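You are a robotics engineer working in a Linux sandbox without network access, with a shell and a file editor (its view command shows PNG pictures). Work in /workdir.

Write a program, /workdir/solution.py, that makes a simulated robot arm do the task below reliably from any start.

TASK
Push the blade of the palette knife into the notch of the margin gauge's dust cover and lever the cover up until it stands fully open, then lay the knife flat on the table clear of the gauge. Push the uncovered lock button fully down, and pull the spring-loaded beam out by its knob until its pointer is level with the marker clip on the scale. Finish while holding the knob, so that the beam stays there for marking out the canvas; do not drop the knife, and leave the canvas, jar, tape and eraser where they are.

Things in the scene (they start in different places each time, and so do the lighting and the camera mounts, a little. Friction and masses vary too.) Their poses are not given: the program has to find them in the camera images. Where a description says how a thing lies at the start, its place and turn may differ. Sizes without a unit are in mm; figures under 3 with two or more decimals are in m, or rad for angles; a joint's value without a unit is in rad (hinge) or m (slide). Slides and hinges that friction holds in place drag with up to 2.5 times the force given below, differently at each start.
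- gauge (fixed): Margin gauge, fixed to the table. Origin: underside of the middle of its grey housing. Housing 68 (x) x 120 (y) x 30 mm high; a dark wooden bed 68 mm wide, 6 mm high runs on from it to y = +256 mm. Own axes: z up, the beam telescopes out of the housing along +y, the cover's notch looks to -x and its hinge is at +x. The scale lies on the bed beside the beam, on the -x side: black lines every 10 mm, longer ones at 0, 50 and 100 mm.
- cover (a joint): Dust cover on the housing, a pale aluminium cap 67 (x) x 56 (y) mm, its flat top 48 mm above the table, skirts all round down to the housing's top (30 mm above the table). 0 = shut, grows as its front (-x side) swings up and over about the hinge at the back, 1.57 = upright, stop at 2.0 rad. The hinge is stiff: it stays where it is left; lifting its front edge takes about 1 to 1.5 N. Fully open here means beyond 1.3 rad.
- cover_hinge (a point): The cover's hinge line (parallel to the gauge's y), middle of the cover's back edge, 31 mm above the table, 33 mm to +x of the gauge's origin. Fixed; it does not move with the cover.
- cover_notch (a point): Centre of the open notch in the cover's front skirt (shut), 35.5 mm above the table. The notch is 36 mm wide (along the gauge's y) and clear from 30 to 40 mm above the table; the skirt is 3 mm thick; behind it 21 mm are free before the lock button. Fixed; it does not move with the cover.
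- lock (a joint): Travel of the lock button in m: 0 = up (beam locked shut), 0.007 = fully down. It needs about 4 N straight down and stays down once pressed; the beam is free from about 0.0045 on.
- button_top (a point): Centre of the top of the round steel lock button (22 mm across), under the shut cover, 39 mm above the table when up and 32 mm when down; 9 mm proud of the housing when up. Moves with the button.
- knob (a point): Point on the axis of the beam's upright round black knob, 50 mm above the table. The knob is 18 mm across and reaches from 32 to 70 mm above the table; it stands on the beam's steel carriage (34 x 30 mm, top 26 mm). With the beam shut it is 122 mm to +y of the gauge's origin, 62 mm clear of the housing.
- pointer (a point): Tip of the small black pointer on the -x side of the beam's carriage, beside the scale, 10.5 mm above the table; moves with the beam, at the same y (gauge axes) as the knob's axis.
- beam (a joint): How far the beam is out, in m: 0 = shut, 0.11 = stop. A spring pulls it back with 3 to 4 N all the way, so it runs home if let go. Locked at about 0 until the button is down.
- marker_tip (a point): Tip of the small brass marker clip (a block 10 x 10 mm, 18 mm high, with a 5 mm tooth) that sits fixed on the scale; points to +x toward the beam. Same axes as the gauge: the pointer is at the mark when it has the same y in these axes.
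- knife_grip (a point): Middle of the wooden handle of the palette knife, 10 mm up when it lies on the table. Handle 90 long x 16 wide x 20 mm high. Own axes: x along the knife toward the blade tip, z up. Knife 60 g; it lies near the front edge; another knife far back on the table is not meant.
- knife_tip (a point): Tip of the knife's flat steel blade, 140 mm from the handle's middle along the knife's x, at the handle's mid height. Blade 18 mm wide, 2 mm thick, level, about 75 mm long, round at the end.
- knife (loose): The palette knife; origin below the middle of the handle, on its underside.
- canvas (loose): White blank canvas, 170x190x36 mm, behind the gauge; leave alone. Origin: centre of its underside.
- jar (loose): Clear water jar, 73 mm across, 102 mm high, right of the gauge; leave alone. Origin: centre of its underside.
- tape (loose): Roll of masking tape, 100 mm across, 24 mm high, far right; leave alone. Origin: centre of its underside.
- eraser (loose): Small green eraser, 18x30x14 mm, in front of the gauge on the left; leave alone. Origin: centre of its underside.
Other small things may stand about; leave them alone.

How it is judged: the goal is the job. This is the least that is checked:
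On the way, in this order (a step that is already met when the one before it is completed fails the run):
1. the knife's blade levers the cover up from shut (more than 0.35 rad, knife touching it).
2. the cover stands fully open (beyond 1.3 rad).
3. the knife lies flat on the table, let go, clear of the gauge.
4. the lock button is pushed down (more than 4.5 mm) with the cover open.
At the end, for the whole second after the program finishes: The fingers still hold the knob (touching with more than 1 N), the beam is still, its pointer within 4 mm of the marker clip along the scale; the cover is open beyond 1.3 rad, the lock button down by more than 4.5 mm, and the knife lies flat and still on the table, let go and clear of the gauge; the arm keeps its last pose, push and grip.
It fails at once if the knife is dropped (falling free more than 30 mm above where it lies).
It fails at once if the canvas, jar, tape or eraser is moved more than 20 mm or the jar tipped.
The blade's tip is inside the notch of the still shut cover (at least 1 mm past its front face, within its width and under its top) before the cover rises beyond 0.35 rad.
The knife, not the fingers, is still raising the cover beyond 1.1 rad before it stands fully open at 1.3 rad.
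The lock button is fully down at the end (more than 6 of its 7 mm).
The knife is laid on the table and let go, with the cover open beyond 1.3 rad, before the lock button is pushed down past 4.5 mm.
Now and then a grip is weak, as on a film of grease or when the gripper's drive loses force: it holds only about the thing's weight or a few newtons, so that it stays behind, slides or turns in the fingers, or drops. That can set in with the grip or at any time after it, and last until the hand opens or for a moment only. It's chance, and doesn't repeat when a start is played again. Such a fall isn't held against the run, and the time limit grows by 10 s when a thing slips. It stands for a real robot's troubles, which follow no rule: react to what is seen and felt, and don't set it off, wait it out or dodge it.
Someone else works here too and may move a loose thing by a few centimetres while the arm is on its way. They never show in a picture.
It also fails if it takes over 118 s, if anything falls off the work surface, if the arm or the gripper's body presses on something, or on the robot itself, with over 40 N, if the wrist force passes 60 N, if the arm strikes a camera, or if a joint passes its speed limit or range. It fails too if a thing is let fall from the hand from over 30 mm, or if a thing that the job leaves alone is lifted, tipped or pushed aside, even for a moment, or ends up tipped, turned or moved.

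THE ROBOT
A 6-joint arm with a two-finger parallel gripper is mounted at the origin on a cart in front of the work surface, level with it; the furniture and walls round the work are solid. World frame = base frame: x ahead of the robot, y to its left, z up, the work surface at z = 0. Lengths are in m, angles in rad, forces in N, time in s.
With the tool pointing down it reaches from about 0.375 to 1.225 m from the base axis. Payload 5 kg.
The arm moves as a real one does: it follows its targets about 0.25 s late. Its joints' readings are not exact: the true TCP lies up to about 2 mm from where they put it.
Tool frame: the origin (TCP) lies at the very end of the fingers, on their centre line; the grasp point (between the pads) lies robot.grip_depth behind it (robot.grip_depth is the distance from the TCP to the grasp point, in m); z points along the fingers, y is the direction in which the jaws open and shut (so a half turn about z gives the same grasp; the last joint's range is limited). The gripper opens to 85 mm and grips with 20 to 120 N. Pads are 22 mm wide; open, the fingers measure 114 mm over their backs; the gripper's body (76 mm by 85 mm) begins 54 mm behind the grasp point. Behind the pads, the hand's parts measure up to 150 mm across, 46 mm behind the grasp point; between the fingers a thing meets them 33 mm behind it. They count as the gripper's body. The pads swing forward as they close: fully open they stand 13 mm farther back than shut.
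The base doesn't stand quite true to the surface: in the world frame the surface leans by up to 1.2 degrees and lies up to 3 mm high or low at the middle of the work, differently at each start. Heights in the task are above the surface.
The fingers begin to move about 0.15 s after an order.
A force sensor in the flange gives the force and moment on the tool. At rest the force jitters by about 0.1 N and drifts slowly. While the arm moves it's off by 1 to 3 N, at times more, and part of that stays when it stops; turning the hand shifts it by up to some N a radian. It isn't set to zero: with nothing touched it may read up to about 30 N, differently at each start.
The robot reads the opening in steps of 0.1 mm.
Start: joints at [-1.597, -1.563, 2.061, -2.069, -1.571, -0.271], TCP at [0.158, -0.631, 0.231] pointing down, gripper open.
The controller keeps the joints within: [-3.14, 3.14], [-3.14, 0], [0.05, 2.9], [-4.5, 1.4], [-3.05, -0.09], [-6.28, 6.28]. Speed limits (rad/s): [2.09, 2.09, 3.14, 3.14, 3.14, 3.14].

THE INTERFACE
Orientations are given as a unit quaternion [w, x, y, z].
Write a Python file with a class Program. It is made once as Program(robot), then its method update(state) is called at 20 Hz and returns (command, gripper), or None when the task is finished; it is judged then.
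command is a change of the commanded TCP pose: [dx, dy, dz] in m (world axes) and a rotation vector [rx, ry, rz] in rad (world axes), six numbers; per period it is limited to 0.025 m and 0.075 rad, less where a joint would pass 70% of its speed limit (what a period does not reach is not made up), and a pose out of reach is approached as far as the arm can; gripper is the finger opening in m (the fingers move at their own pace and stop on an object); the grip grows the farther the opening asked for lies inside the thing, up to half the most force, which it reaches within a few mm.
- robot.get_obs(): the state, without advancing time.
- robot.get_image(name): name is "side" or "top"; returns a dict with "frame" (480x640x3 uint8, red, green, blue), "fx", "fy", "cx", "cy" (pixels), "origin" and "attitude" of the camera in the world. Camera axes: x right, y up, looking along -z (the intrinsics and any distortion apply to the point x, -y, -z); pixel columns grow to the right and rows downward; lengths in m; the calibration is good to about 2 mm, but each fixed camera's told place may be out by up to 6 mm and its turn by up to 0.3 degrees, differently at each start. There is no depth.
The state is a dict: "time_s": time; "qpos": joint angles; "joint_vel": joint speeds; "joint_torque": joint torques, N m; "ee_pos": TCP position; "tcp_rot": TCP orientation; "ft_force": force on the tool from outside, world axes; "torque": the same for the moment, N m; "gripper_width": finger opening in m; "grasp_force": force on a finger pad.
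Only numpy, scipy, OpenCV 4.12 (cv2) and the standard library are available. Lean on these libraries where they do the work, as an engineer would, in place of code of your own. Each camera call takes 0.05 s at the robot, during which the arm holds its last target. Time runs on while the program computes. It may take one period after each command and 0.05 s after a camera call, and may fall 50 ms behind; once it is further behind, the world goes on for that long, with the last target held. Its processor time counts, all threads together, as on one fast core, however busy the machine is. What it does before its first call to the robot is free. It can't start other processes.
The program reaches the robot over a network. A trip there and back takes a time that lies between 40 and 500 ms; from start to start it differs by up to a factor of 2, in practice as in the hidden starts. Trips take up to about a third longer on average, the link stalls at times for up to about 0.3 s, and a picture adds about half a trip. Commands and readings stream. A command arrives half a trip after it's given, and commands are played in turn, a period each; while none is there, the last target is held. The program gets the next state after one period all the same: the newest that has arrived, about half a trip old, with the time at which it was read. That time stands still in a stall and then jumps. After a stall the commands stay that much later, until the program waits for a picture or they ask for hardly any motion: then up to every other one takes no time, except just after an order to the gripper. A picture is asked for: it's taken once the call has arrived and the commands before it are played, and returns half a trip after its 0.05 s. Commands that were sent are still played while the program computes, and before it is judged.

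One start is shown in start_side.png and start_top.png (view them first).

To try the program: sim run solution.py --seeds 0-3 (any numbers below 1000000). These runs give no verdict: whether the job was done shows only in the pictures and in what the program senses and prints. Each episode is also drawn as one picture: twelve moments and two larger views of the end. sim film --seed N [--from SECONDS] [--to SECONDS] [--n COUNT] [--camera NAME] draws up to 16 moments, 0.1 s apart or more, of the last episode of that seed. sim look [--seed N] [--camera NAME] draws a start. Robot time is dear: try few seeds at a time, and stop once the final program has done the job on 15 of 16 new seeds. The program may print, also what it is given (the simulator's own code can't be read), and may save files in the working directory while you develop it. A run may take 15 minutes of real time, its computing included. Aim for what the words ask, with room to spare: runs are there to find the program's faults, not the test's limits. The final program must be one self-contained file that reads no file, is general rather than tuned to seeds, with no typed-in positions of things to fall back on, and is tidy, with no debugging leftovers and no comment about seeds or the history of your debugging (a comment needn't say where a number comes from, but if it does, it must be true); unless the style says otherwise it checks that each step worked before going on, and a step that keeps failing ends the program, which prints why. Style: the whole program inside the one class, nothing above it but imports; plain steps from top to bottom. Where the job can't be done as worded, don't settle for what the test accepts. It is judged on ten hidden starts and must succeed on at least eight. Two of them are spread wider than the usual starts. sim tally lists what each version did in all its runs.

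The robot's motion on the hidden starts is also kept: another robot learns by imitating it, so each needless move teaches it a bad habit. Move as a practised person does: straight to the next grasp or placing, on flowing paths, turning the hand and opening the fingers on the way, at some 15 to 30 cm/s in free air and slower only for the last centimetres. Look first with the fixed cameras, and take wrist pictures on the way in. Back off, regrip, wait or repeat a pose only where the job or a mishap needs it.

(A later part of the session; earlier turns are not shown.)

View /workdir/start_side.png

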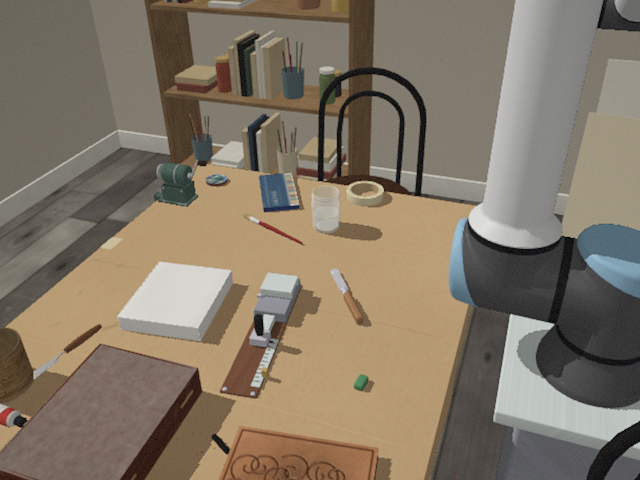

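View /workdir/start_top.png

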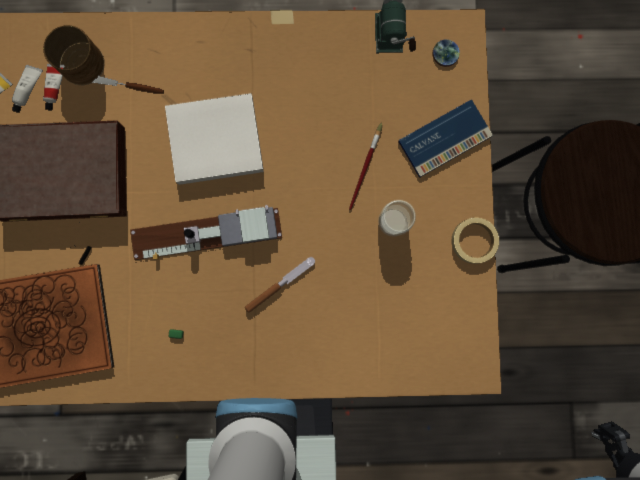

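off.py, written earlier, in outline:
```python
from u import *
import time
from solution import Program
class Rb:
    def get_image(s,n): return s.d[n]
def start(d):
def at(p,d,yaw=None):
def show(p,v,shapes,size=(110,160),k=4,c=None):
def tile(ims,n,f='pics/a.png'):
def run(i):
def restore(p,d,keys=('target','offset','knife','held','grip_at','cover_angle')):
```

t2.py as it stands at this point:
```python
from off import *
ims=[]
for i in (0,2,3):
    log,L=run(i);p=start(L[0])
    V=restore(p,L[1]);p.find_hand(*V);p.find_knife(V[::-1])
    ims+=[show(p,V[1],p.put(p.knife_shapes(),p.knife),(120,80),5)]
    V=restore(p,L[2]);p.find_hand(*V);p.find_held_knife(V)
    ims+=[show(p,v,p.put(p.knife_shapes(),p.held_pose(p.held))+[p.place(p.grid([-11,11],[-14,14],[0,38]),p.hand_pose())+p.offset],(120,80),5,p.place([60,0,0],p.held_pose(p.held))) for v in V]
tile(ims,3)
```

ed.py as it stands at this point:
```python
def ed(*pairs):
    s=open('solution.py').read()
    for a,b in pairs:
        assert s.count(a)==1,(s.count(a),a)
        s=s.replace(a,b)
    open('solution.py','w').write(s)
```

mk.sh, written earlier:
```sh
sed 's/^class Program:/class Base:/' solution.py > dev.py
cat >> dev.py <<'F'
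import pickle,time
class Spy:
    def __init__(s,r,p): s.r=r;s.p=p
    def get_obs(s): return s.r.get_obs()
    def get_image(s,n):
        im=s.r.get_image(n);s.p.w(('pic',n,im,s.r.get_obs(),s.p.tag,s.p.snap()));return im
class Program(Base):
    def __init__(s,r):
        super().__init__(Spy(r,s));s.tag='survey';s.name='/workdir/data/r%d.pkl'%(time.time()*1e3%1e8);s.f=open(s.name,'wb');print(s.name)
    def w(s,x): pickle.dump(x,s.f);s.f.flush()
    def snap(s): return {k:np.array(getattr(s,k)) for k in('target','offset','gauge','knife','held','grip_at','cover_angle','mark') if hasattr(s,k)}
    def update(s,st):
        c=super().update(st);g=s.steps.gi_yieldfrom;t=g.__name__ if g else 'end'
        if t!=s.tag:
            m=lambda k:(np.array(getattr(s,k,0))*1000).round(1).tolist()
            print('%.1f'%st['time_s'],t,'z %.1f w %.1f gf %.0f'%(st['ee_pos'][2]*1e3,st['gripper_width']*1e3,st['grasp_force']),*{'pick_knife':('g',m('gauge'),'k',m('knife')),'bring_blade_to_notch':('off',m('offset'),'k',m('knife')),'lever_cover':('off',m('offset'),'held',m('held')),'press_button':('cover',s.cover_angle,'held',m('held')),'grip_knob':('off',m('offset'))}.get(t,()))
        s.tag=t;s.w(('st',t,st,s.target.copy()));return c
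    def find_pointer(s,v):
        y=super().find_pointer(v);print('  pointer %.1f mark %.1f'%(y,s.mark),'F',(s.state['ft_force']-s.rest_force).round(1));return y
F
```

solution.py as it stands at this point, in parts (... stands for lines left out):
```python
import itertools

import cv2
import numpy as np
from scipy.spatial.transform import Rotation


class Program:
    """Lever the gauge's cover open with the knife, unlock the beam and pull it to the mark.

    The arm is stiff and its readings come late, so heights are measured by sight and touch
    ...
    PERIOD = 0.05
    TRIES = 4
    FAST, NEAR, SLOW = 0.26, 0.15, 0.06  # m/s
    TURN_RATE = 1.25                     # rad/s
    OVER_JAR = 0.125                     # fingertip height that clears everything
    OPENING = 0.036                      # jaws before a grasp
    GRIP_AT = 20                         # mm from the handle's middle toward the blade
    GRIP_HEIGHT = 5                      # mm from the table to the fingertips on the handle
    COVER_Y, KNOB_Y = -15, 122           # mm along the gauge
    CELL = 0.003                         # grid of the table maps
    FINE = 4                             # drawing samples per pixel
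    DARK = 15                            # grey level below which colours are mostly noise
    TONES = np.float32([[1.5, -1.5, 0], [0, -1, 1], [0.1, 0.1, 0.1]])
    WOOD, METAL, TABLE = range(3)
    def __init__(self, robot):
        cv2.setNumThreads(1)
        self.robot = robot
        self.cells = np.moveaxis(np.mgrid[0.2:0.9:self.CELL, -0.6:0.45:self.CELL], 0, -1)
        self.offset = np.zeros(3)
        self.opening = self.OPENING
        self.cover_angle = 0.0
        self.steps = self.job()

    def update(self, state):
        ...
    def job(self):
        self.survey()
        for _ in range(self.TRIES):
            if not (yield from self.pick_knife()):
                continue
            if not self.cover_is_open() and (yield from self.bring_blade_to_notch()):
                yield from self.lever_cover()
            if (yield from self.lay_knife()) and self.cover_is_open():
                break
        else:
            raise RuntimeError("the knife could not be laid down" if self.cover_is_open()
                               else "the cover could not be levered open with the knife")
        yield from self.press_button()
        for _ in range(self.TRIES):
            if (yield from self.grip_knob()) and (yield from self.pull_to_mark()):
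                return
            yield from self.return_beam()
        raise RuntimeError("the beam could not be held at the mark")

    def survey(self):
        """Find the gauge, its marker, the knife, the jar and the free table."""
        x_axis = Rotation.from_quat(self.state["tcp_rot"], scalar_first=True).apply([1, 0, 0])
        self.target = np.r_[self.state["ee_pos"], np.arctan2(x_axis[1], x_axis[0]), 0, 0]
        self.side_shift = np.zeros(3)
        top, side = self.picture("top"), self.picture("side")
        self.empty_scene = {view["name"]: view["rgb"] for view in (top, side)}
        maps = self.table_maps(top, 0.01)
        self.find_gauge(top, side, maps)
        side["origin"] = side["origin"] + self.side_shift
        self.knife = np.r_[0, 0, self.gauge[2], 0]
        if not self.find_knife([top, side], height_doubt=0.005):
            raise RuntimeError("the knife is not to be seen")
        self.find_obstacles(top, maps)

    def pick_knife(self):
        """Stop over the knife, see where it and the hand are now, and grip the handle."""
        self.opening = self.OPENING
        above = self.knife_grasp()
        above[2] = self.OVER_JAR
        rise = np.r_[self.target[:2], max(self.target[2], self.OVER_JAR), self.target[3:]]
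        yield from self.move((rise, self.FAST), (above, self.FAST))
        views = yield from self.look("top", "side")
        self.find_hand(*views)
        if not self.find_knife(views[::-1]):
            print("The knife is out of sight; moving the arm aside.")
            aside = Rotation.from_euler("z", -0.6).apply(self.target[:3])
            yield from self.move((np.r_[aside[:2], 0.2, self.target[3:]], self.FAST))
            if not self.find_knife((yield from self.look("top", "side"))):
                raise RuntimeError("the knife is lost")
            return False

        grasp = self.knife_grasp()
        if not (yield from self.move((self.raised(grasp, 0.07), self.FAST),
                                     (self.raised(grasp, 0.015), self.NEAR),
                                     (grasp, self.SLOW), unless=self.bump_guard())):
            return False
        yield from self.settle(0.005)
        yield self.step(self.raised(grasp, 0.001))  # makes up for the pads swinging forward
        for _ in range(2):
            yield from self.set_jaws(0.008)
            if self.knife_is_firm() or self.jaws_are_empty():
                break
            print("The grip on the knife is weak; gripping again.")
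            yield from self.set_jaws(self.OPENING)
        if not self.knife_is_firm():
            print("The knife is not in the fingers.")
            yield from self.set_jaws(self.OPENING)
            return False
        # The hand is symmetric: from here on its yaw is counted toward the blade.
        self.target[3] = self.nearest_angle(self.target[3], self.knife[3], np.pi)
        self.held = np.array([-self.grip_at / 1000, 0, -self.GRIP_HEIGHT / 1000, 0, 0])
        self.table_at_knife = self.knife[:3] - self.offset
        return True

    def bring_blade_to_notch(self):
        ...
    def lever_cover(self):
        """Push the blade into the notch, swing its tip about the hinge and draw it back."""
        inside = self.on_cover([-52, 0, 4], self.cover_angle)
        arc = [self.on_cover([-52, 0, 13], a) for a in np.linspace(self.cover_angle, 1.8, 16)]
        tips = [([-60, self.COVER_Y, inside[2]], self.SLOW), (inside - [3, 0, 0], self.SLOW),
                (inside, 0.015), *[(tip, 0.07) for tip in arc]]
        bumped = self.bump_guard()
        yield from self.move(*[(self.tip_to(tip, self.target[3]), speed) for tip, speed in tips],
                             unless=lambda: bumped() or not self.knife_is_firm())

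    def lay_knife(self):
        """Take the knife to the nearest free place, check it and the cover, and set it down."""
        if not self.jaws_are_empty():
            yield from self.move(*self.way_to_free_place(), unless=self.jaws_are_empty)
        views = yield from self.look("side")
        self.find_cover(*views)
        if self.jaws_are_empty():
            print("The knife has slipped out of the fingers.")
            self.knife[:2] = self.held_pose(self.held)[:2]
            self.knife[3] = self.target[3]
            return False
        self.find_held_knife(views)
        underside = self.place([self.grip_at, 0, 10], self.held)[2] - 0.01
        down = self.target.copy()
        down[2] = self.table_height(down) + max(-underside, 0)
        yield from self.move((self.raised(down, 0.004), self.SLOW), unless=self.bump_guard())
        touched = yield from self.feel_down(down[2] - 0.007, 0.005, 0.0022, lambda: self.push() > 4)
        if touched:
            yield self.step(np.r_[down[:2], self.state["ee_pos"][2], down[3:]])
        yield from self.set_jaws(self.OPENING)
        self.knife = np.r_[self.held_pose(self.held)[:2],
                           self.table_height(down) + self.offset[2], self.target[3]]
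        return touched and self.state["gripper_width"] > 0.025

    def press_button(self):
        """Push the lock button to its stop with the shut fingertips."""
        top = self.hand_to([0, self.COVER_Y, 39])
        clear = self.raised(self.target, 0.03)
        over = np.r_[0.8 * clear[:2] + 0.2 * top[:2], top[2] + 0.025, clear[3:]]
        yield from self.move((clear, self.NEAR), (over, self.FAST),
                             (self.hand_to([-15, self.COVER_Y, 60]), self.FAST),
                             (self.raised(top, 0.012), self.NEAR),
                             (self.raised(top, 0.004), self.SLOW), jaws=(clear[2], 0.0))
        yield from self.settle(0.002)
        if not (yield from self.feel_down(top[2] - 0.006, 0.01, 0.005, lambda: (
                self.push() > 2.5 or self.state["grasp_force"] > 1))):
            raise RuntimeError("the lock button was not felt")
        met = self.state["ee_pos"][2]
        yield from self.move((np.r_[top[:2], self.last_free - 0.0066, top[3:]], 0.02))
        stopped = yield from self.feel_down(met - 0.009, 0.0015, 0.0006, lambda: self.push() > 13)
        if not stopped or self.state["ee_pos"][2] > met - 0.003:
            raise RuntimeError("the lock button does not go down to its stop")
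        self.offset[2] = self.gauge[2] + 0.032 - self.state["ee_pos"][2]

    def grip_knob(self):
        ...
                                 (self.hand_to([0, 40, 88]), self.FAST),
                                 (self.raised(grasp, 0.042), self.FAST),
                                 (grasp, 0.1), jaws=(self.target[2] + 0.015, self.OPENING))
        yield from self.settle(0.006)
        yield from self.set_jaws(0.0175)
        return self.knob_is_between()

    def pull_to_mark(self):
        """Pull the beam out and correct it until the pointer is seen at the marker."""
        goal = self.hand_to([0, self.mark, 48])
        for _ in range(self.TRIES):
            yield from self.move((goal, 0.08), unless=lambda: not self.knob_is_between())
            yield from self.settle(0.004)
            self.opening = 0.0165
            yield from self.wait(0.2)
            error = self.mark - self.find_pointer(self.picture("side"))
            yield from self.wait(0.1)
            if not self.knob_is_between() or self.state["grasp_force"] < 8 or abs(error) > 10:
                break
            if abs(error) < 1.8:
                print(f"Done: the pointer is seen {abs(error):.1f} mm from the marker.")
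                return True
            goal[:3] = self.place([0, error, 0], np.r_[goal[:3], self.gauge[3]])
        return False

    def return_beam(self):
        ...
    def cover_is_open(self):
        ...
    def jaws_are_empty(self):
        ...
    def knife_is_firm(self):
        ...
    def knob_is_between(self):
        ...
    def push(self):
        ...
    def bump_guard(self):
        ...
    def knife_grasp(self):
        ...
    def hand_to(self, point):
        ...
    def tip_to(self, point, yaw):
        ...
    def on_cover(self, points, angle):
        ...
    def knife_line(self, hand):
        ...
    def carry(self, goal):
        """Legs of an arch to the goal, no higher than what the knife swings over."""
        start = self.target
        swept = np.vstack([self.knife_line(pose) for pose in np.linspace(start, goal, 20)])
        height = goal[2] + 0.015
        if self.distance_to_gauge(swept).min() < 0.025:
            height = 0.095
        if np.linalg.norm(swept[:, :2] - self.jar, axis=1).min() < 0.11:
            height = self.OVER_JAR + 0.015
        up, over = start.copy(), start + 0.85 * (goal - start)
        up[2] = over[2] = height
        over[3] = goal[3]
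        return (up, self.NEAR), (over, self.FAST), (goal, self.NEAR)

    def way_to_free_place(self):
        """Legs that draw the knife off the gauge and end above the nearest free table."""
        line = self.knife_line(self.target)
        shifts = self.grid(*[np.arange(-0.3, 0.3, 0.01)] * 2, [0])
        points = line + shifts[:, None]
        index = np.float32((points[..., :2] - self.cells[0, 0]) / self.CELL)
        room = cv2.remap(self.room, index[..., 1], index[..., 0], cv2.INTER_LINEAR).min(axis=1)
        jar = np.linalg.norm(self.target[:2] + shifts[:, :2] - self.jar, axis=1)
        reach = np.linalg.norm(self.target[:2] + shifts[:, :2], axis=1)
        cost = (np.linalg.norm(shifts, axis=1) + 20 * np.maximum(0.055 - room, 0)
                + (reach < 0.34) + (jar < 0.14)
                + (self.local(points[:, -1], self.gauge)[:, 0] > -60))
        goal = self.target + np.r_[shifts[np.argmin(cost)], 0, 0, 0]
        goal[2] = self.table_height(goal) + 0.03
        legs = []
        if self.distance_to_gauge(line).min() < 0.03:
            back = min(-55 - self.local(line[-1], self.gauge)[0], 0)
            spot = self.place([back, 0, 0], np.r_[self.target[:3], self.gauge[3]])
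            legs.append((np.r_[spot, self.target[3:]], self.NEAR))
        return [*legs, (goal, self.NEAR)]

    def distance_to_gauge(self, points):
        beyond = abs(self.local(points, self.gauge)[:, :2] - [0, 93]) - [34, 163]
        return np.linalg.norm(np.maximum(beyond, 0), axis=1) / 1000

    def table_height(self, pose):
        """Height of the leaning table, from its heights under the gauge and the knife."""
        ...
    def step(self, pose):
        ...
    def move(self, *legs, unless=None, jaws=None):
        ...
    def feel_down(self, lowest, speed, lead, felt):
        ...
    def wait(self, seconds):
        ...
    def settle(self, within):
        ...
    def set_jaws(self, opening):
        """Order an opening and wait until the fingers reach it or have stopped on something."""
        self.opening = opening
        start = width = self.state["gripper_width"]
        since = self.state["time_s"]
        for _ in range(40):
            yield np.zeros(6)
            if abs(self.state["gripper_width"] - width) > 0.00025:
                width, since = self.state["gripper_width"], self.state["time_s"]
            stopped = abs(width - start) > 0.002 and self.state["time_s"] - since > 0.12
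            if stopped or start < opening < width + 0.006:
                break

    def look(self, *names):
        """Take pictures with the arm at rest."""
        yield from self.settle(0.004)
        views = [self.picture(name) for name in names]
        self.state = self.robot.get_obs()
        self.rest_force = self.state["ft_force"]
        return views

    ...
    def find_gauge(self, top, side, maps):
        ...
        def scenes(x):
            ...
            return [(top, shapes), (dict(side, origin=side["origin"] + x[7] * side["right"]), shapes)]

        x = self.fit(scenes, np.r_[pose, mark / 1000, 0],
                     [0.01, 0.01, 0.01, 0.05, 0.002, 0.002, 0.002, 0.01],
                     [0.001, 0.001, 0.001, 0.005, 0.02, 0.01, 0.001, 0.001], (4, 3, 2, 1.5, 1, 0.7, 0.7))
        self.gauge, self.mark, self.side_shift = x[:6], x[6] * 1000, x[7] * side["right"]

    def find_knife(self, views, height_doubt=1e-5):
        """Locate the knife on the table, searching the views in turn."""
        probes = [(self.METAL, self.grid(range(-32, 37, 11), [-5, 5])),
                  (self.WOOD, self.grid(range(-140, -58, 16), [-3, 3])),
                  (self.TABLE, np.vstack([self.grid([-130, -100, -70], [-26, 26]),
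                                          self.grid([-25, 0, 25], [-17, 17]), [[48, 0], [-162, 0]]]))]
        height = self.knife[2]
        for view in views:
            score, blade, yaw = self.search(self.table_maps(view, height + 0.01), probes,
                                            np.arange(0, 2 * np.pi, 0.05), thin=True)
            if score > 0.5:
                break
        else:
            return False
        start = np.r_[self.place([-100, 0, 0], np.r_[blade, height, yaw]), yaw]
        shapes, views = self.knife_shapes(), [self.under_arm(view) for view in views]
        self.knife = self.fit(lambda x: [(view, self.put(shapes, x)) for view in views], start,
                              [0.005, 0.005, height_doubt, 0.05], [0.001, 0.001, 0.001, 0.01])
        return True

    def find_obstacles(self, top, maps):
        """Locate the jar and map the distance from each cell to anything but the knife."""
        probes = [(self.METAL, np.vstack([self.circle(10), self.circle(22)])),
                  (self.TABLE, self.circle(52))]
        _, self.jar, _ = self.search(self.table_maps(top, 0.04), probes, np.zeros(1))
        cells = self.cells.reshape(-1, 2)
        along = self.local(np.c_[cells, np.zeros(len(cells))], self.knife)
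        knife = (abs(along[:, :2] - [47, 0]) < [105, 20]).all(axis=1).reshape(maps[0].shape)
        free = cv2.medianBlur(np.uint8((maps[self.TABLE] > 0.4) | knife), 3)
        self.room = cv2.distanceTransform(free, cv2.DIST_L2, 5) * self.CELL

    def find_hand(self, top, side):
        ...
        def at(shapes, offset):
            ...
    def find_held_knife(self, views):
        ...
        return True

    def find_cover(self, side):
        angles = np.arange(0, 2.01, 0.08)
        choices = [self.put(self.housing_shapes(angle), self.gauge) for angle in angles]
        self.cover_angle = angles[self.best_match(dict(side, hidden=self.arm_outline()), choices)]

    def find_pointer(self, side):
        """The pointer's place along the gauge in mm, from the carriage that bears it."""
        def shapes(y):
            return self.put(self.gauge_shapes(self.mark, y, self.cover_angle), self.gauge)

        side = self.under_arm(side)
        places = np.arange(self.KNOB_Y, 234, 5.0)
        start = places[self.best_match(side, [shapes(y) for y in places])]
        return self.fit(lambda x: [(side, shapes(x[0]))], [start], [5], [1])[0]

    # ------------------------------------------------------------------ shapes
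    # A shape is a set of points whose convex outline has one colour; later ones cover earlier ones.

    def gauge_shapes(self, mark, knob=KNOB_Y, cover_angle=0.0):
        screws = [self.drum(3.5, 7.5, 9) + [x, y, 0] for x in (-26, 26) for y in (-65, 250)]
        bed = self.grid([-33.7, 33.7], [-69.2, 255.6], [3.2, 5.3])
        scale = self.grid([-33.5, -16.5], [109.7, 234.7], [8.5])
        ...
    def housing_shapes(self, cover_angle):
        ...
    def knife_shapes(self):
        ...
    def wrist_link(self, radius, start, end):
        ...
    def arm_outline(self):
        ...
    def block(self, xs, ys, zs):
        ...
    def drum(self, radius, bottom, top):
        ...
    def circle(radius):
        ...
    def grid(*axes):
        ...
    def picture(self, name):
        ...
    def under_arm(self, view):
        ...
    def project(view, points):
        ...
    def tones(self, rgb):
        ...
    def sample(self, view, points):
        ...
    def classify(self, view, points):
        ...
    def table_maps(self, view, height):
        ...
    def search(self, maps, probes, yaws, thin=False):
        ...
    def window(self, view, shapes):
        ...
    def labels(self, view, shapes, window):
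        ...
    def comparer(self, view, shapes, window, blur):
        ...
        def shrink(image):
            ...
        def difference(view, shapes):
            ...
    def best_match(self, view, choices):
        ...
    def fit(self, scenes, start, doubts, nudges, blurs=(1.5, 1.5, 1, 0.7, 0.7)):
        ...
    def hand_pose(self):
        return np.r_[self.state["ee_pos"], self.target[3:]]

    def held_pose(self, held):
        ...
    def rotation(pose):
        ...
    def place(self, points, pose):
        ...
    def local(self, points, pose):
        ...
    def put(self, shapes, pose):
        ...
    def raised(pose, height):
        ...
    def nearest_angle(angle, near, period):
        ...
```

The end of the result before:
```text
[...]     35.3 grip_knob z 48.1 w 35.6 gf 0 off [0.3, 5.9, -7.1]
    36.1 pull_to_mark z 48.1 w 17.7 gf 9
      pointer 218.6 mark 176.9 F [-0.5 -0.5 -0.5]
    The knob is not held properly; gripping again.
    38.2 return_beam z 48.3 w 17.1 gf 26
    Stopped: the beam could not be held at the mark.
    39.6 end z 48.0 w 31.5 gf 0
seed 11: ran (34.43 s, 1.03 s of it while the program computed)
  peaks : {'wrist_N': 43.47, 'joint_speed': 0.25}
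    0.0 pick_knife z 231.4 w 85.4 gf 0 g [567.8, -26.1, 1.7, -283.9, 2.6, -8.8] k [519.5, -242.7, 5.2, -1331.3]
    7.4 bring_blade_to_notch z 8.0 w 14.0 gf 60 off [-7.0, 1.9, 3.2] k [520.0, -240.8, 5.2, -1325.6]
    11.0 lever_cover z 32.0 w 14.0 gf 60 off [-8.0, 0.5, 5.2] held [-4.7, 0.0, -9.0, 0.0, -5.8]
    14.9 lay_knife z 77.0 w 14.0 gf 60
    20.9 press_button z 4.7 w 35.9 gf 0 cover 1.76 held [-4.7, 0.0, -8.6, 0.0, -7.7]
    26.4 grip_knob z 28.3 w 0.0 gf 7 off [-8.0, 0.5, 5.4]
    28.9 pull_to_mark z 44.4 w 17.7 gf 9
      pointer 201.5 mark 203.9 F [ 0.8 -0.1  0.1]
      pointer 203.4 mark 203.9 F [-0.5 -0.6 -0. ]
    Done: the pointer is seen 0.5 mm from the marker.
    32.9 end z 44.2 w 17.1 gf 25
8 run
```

```bash
cd /workdir; cat > pk.py <<'E'
from off import *
import sys
for i in range(int(sys.argv[1]),int(sys.argv[2])+1):
    log,L=run(i);f0=log[0][1]['ft_force'];pk={}
    for t,s,_ in log: pk[t[:6]]=max(pk.get(t[:6],0),round(np.linalg.norm(s['ft_force']-f0)))
    print(i,pk)
E
python3 pk.py 4 11
cat > t2.py <<'E'
from off import *
ims=[]
for i in range(12):
    log,L=run(i);p=start(L[0]);d=[d for d in L if d['tag']=='pull_to_mark'][0]
    V=restore(p,d);y=p.find_pointer(V[0])
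    ims+=[show(p,V[0],p.put(p.gauge_shapes(p.mark,y)[-7:-6],p.gauge),(64,64),7,p.place([-5,p.mark,15],p.gauge))]
tile(ims,4)
series(7,('press_button',),3) if 0 else 0
E
python3 t2.py
```

View /workdir/pics/a.png

```text
4 {'pick_k': 13, 'bring_': 4, 'lever_': 5, 'lay_kn': 29, 'press_': 14, 'grip_k': 22, 'pull_t': 7, 'end': 6}
5 {'pick_k': 15, 'bring_': 6, 'lever_': 5, 'lay_kn': 25, 'press_': 12, 'grip_k': 25, 'pull_t': 26, 'end': 26}
6 {'pick_k': 5, 'bring_': 7, 'lever_': 7, 'lay_kn': 37, 'press_': 15, 'grip_k': 21, 'pull_t': 12, 'end': 12}
7 {'pick_k': 4, 'bring_': 4, 'lever_': 6, 'lay_kn': 50, 'press_': 14, 'grip_k': 22, 'pull_t': 30, 'end': 30}
8 {'pick_k': 6, 'bring_': 7, 'lever_': 7, 'lay_kn': 39, 'press_': 12, 'grip_k': 23, 'pull_t': 8, 'return': 7, 'end': 7}
9 {'pick_k': 15, 'bring_': 4, 'lever_': 6, 'lay_kn': 13, 'press_': 15, 'grip_k': 28, 'pull_t': 9, 'end': 8}
10 {'pick_k': 4, 'bring_': 3, 'lever_': 4, 'lay_kn': 40, 'press_': 15, 'grip_k': 21, 'pull_t': 11, 'return': 11, 'end': 2}
11 {'pick_k': 4, 'bring_': 4, 'lever_': 4, 'lay_kn': 43, 'press_': 14, 'grip_k': 23, 'pull_t': 7, 'end': 5}
```

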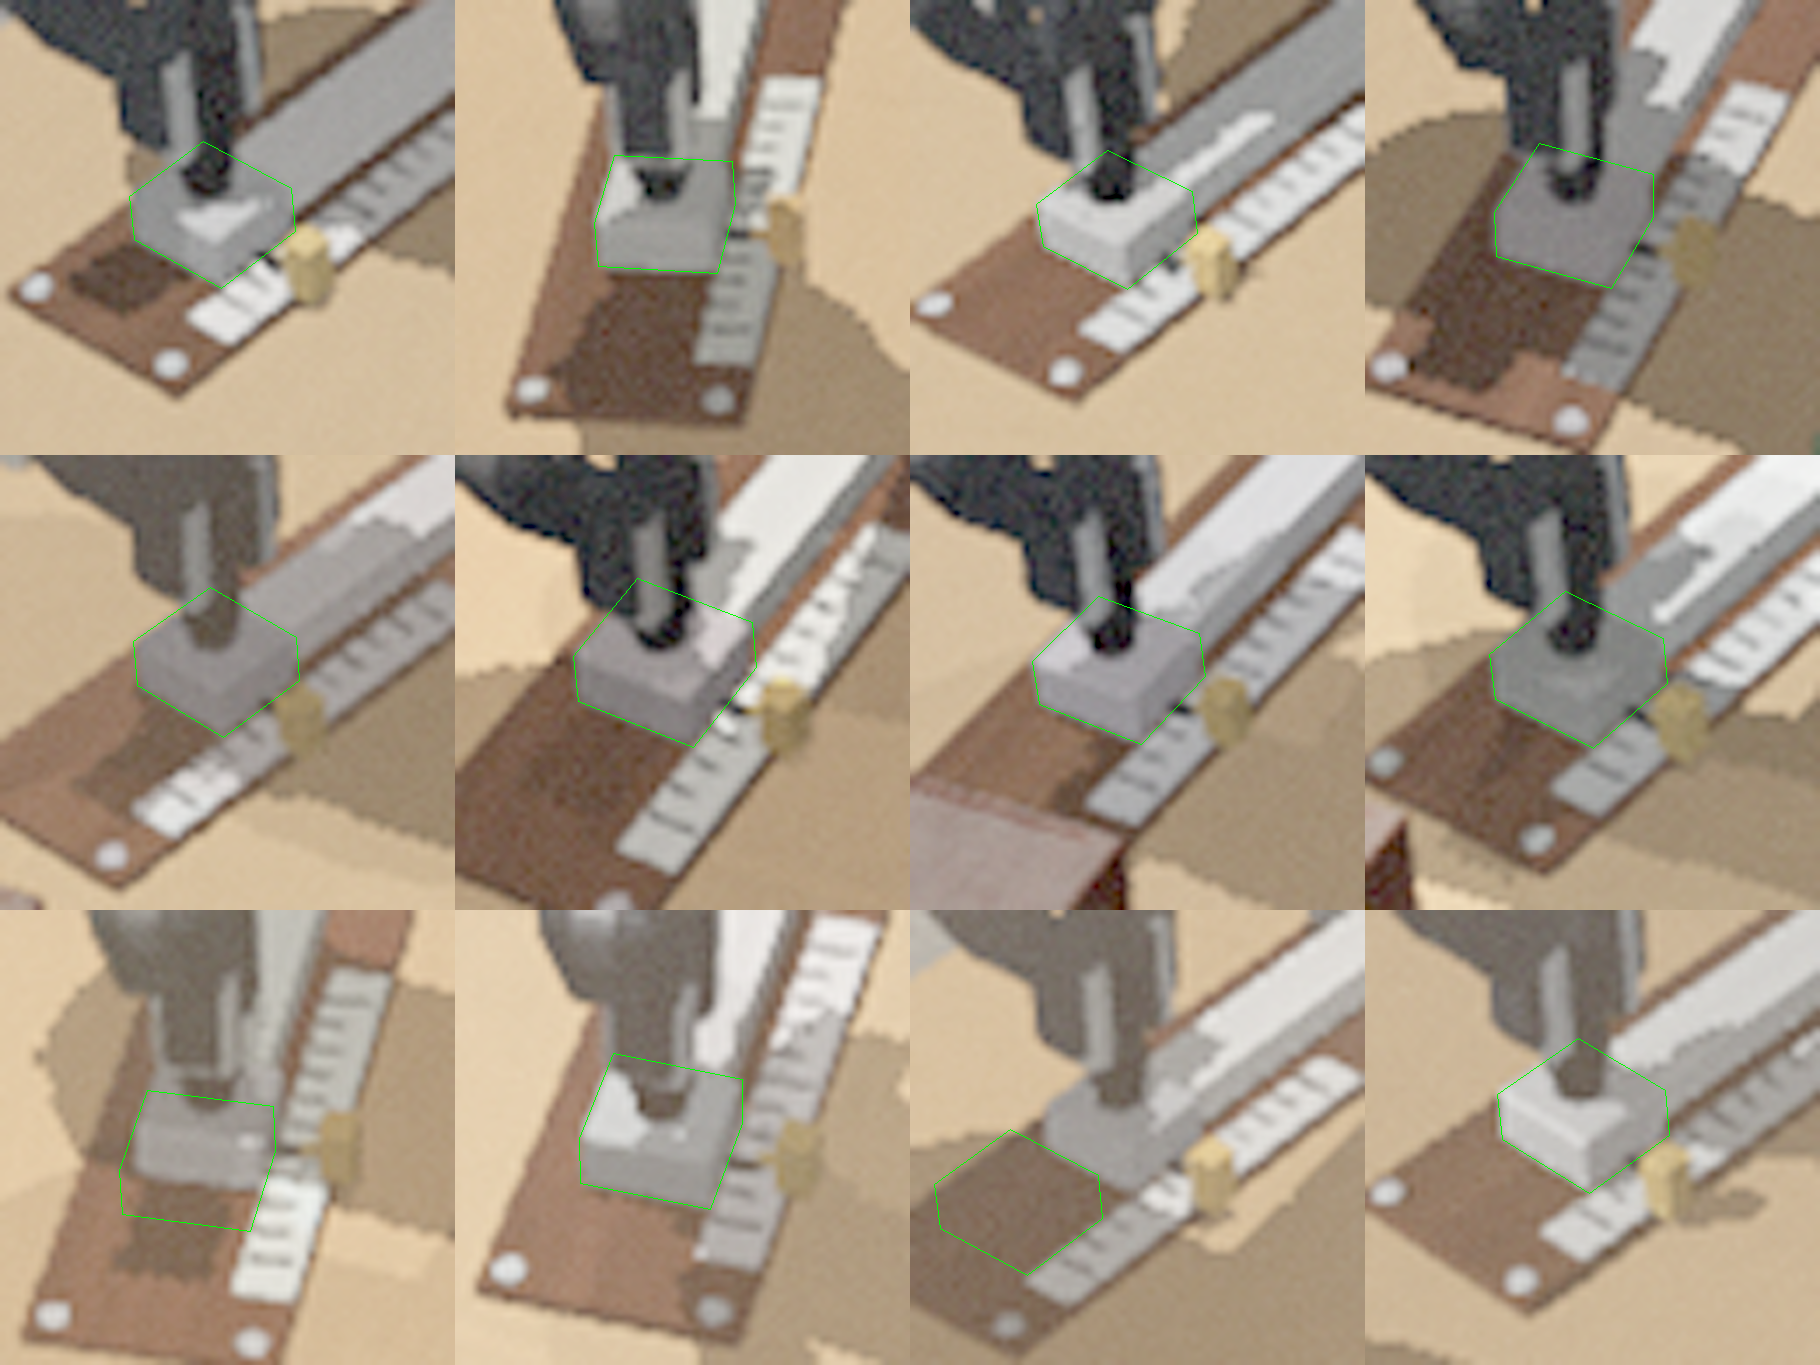

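```bash
cd /workdir; cp solution.py old.py; python3 - <<'E'
from ed import ed
s=open('solution.py').read()
cut=lambda a,b:s[s.index(a):s.index(b)]
ed((cut("    def find_pointer(","    # ------------------------------------------------------------------ shapes"),'''    def carriage_edge(self, side, near):
        """Where, in mm along the gauge, the steel carriage gives way to the wooden bed."""
        ys = near + np.arange(0, 32, 0.25)
        strip = self.place(self.grid(range(-8, 11), ys, [10]), self.gauge)
        redness = self.sample(side, strip.reshape(-1, len(ys), 3))[..., 0].mean(axis=0)
        rise = gaussian_filter1d(redness, 8, order=1)
        return ys[rise.argmax()] if rise.max() > 0.003 else np.inf

'''),
("from scipy.spatial","from scipy.ndimage import gaussian_filter1d\nfrom scipy.spatial"),
("""            error = self.mark - self.find_pointer(self.picture("side"))
""","""            travel = self.carriage_edge(self.picture("side"), self.mark) - self.shut_edge
            error = self.mark - self.KNOB_Y - travel
"""),
("""        self.knife = np.r_[0, 0, self.gauge[2], 0]
        if not self.find_knife([top, side], height_doubt=0.005):
""","""        self.shut_edge = self.carriage_edge(side, self.KNOB_Y)
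        if np.isinf(self.shut_edge):
            raise RuntimeError("the beam's carriage is not to be seen")
        self.knife = np.r_[0, 0, self.gauge[2], 0, 0]
        if not self.find_knife([top, side], height_doubt=0.005):
"""),
("""        x_axis = Rotation.from_quat(self.state["tcp_rot"], scalar_first=True).apply([1, 0, 0])
        self.target = np.r_[self.state["ee_pos"], np.arctan2(x_axis[1], x_axis[0]), 0, 0]
        self.side_shift = np.zeros(3)
""","        self.target = self.hand_pose()\n"),
("        self.offset = np.zeros(3)\n","        self.target = np.zeros(6)\n        self.offset = np.zeros(3)\n        self.side_shift = np.zeros(3)\n        self.knife_is = \"as first seen\"\n"),
("""        return np.r_[self.state["ee_pos"], self.target[3:]]

    def held""",'''        """The hand's reported pose, with z up and its yaw counted like the target's."""
        x_axis = Rotation.from_quat(self.state["tcp_rot"], scalar_first=True).apply([1, 0, 0])
        yaw = self.nearest_angle(np.arctan2(x_axis[1], x_axis[0]), self.target[3], np.pi)
        return np.r_[self.state["ee_pos"], yaw, 0, 0]

    def held'''),
("""        self.state = self.robot.get_obs()
""","""        self.state = self.robot.get_obs()
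        self.target = self.hand_pose()
"""),
("goal = self.hand_to([0, self.mark, 48])","goal = self.hand_to([0, self.mark, 49.5])  # rising, so as never to bear down on the beam"),
("""            if not (yield from self.pick_knife()):
                continue
""","""            yield from self.look_for_knife()
            if not (yield from self.pick_knife()):
                continue
"""),
("    TRIES = 4","    TRIES = 5"),
(cut("    def pick_knife(","        yield from self.settle(0.005)"),'''    def look_for_knife(self):
        """Stop over the knife to see where it and the hand are now; after a mishap, beside it."""
        self.opening = self.OPENING
        if self.knife_is == "as first seen":
            yield from self.move((self.at_height(self.knife_grasp(), self.OVER_JAR), self.FAST))
            top, side = yield from self.look("top", "side")
            self.find_hand(top, side)
            self.table_at_knife = self.knife[:3] - self.offset
            if not self.find_knife([side, top]):
                self.knife_is = "astray"
        if self.knife_is == "astray":
            up = self.at_height(self.target, self.OVER_JAR)
            aside = np.r_[Rotation.from_euler("z", -0.55).apply(up[:3]), up[3:]]
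            yield from self.move((up, self.FAST), (aside, self.FAST))
            self.knife[2] = self.table_height(up) + self.offset[2]
            if not self.find_knife((yield from self.look("top", "side")), propped=True):
                raise RuntimeError("the knife is lost")

    def pick_knife(self):
        """Grip the handle from above."""
        grasp = self.knife_grasp()
        legs = [(grasp, self.SLOW)]
        if self.knife_is != "between the fingers":
            height = self.OVER_JAR if self.knife_is == "astray" else 0.08
            legs[:0] = [(self.at_height(grasp, height), self.FAST),
                        (self.raised(grasp, 0.015), self.NEAR)]
        self.knife_is = "astray"
        if not (yield from self.move(*legs, unless=self.bump_guard())):
            print("The hand met something on its way to the knife.")
            return False
'''),
("""-self.GRIP_HEIGHT / 1000, 0, 0])
        self.table_at_knife = self.knife[:3] - self.offset
""","""-self.GRIP_HEIGHT / 1000, 0, 0])
        self.knife_is = "held"
"""),
(cut("    def lay_knife(","    def press_button"),'''    def lay_knife(self):
        """Take the knife to the nearest free place, check it and the cover, and set it down."""
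        if not self.jaws_are_empty():
            yield from self.move(*self.way_to_free_place(), unless=self.jaws_are_empty)
        if self.knife_is == "in use" or not self.jaws_are_empty():
            side, = yield from self.look("side")
        if self.knife_is == "in use":
            self.find_cover(side)
        self.knife_is = "astray"
        if self.jaws_are_empty():
            print("The knife has slipped out of the fingers.")
            return False
        recognised = self.find_held_knife([side])
        underside = min(self.place([self.grip_at, 0, 10], self.held)[2] - 0.01, 0)
        down = self.table_height(self.target) - underside
        self.opening = self.state["gripper_width"] + 0.0007 * self.knife_is_firm()  # a grip that yields
        yield from self.move((self.at_height(self.target, down + 0.0045), self.SLOW),
                             unless=self.bump_guard())
        touched = yield from self.feel_down(down - 0.008, 0.004, 0.0015, lambda: self.push() > 3.5)
        self.knife = np.r_[self.held_pose(self.held)[:2], down + underside + self.offset[2],
                           self.target[3], 0]
        yield self.step(self.at_height(self.target, self.state["ee_pos"][2] + 0.0005))
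        yield from self.set_jaws(self.OPENING)
        if touched and recognised:
            self.knife_is = "between the fingers"
        return touched and self.state["gripper_width"] > 0.025

'''),
("        bumped = self.bump_guard()\n","        self.knife_is = \"in use\"\n        bumped = self.bump_guard()\n"),
("stopped = abs(width - start) > 0.002 and self.state[\"time_s\"] - since > 0.12\n            if stopped or","stopped = width < start - 0.002 and self.state[\"time_s\"] - since > 0.12\n            if stopped or"),
("""        start = self.target
        swept""","""        start = self.off_gauge()
        swept"""),
("return (up, self.NEAR), (over","return (start, self.NEAR), (up, self.NEAR), (over"),
(cut("        legs = []\n        if self.distance_to_gauge(line)","    def distance_to_gauge"),'''        start = self.off_gauge()
        return (self.at_height(start, max(start[2], goal[2])), self.NEAR), (goal, self.NEAR)

    def off_gauge(self):
        """The present pose, drawn back along the knife if its blade reaches over the gauge."""
        over = self.distance_to_gauge(self.knife_line(self.target))[5:] < 0.008
        back = 17 * over.sum() + 10 * over.any()
        return np.r_[self.place([-back, 0, 2 * over.any()], self.target), self.target[3:]]

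'''),
("""def find_knife(self, views, height_doubt=1e-5):
        \"\"\"Locate the knife on the table, searching the views in turn.\"\"\"""","""def find_knife(self, views, height_doubt=1e-5, propped=False):
        \"\"\"Locate the knife, searching the views in turn; a `propped` blade may rest on something.\"\"\""""),
(cut("        start = np.r_[self.place([-100","    def find_obstacles"),'''        shapes, views = self.knife_shapes(), [self.under_arm(view) for view in views]
        butt = self.place([-145, 0, 0], np.r_[blade, height, yaw])

        def pose(x):
            return np.r_[self.place([45, 0, 0], x), x[3:]]

        starts = [np.r_[butt, yaw, -lean] for lean in np.arange(0, 0.36 if propped else 0.01, 0.04)]
        start = starts[self.best_match(views[-1], [self.put(shapes, pose(x)) for x in starts])]
        self.knife = pose(self.fit(lambda x: [(view, self.put(shapes, pose(x))) for view in views],
                                   start, [0.005, 0.005, height_doubt, 0.05, 0.05 if propped else 1e-5],
                                   [0.001, 0.001, 0.001, 0.01, 0.01]))
        return True

'''),
("if score > 0.5:","if score > 0.4:"),
)
m=open('mk.sh').read()
m=m[:m.index("    def find_pointer")]+"""    def carriage_edge(s,v,n):
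        y=super().carriage_edge(v,n)
        if n>130: print('  err %.1f'%(y-s.shut_edge+122-s.mark))
        return y
F
[ -n "$FAULT" ] && cat $FAULT >> dev.py
"""
open('mk.sh','w').write(m)
E
cat > t2.py <<'E'
from off import *
for i in range(12):
    log,L=run(i);p=start(L[0])
    for d in [d for d in L if d['tag']=='pull_to_mark']:
        V=restore(p,d);e=p.carriage_edge(V[0],p.mark)
        y=p.fit(lambda x:[(p.under_arm(V[0]),p.put(p.gauge_shapes(p.mark,x[0],1.7),p.gauge))],[p.mark],[5],[1])[0]
        kin=p.local(p.state['ee_pos']+p.offset,p.gauge[:4])[1]
        print(i,p.shut_edge,'edge %.1f fit %.1f kin %.1f'%(e-p.shut_edge+122-p.mark,y-p.mark,kin-p.mark),p.knife[:2] if 0 else '')
E
python3 t2.py; cat > t3.py <<'E'
from off import *
for i in range(16,64):
    d=load(3);d['top']['frame']=cv2.imread(f'looks/{i}.png')[...,::-1].copy();r=Rb();r.d=d;p=Program(r);p.fit=lambda s,x,*a:x
    t=p.picture('top');p.find_gauge(t,t,p.table_maps(t,.01));print(i,p.gauge[[0,1,3]].round(2),p.mark,end=' | ')
E
python3 t3.py
```

```text
0 138.0 edge 1.5 fit 1.7 kin 0.1 
1 138.5 edge -2.0 fit -1.7 kin -0.4 
2 138.0 edge 2.0 fit 2.4 kin -0.0 
2 138.0 edge 0.2 fit 0.4 kin -2.4 
3 138.0 edge 0.0 fit 0.4 kin -0.3 
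4 137.25 edge -1.5 fit -1.7 kin -0.3 
5 137.25 edge -0.5 fit -0.9 kin 0.1 
6 138.0 edge 1.2 fit 1.4 kin -0.2 
7 137.5 edge 0.8 fit 0.4 kin 0.1 
8 137.5 edge -1.8 fit -1.1 kin -0.2 
8 137.5 edge -1.8 fit -1.2 kin -0.2 
9 137.75 edge 0.8 fit 0.6 kin -0.3 
10 137.25 edge -0.8 fit -1.3 kin -0.2 
10 137.25 edge -1.0 fit -1.3 kin -0.2 
10 137.25 edge -1.0 fit -1.4 kin -0.2 
11 137.5 edge -2.2 fit -2.4 kin -0.3 
11 137.5 edge -0.2 fit -0.5 kin 2.0 
16 [ 0.66 -0.06 -0.09] 172.0 | 17 [ 0.62 -0.08 -0.06] 185.0 | 18 [ 0.64 -0.02 -0.25] 189.0 | 19 [ 0.59 -0.   -0.25] 195.0 | 20 [ 0.52 -0.05  0.01] 170.0 | 21 [ 0.52 -0.01 -0.28] 205.0 | 22 [ 0.5  -0.1   0.07] 206.0 | 23 [ 0.52  0.08 -0.26] 200.0 | 24 [ 0.53 -0.02 -0.01] 191.0 | 25 [ 0.62 -0.06 -0.09] 175.0 | 26 [ 0.62 -0.1   0.13] 192.0 | 27 [ 0.6  -0.04 -0.14] 197.0 | 28 [ 0.54  0.02 -0.26] 183.0 | 29 [ 0.62 -0.06 -0.14] 173.0 | 30 [0.52 0.   0.03] 196.0 | 31 [ 0.62 -0.12 -0.03] 172.0 | 32 [ 0.66 -0.03 -0.11] 205.0 | 33 [ 0.64 -0.07 -0.14] 185.0 | 34 [ 0.56 -0.    0.11] 197.0 | 35 [0.63 0.01 0.25] 173.0 | 36 [ 0.5  -0.08 -0.06] 191.0 | 37 [0.48 0.03 0.1 ] 188.0 | 38 [ 0.55 -0.09  0.08] 174.0 | 39 [ 0.65 -0.06 -0.12] 196.0 | 40 [ 0.55 -0.12 -0.29] 206.0 | 41 [ 0.62 -0.06  0.2 ] 181.0 | 42 [0.48 0.   0.08] 206.0 | 43 [ 0.61 -0.13  0.22] 180.0 | 44 [ 0.54 -0.04  0.29] 201.0 | 45 [ 0.64 -0.01  0.18] 199.0 | 46 [ 0.63 -0.14  0.09] 175.0 | 47 [ 0.63 -0.03 -0.21] 184.0 | 48 [ 0.48 -0.04  0.13] 202.0 | 49 [ 0.52 -0.05  0.04] 171.0 | 50 [0.58 0.05 0.26] 193.0 | 51 [ 0.65 -0.02 -0.19] 179.0 | 52 [ 0.64 -0.04 -0.3 ] 206.0 | 53 [ 0.61 -0.01  0.23] 195.0 | 54 [ 0.66 -0.02  0.05] 188.0 | 55 [ 0.66 -0.05 -0.15] 200.0 | 56 [ 0.6  -0.13  0.15] 181.0 | 57 [ 0.65 -0.07 -0.1 ] 175.0 | 58 [ 0.6   0.   -0.18] 175.0 | 59 [ 0.54 -0.07 -0.07] 176.0 | 60 [ 0.59 -0.15  0.28] 192.0 | 61 [ 0.63 -0.04  0.14] 208.0 | 62 [ 0.57 -0.08 -0.13] 206.0 | 63 [ 0.65 -0.02  0.  ] 177.0 |
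```

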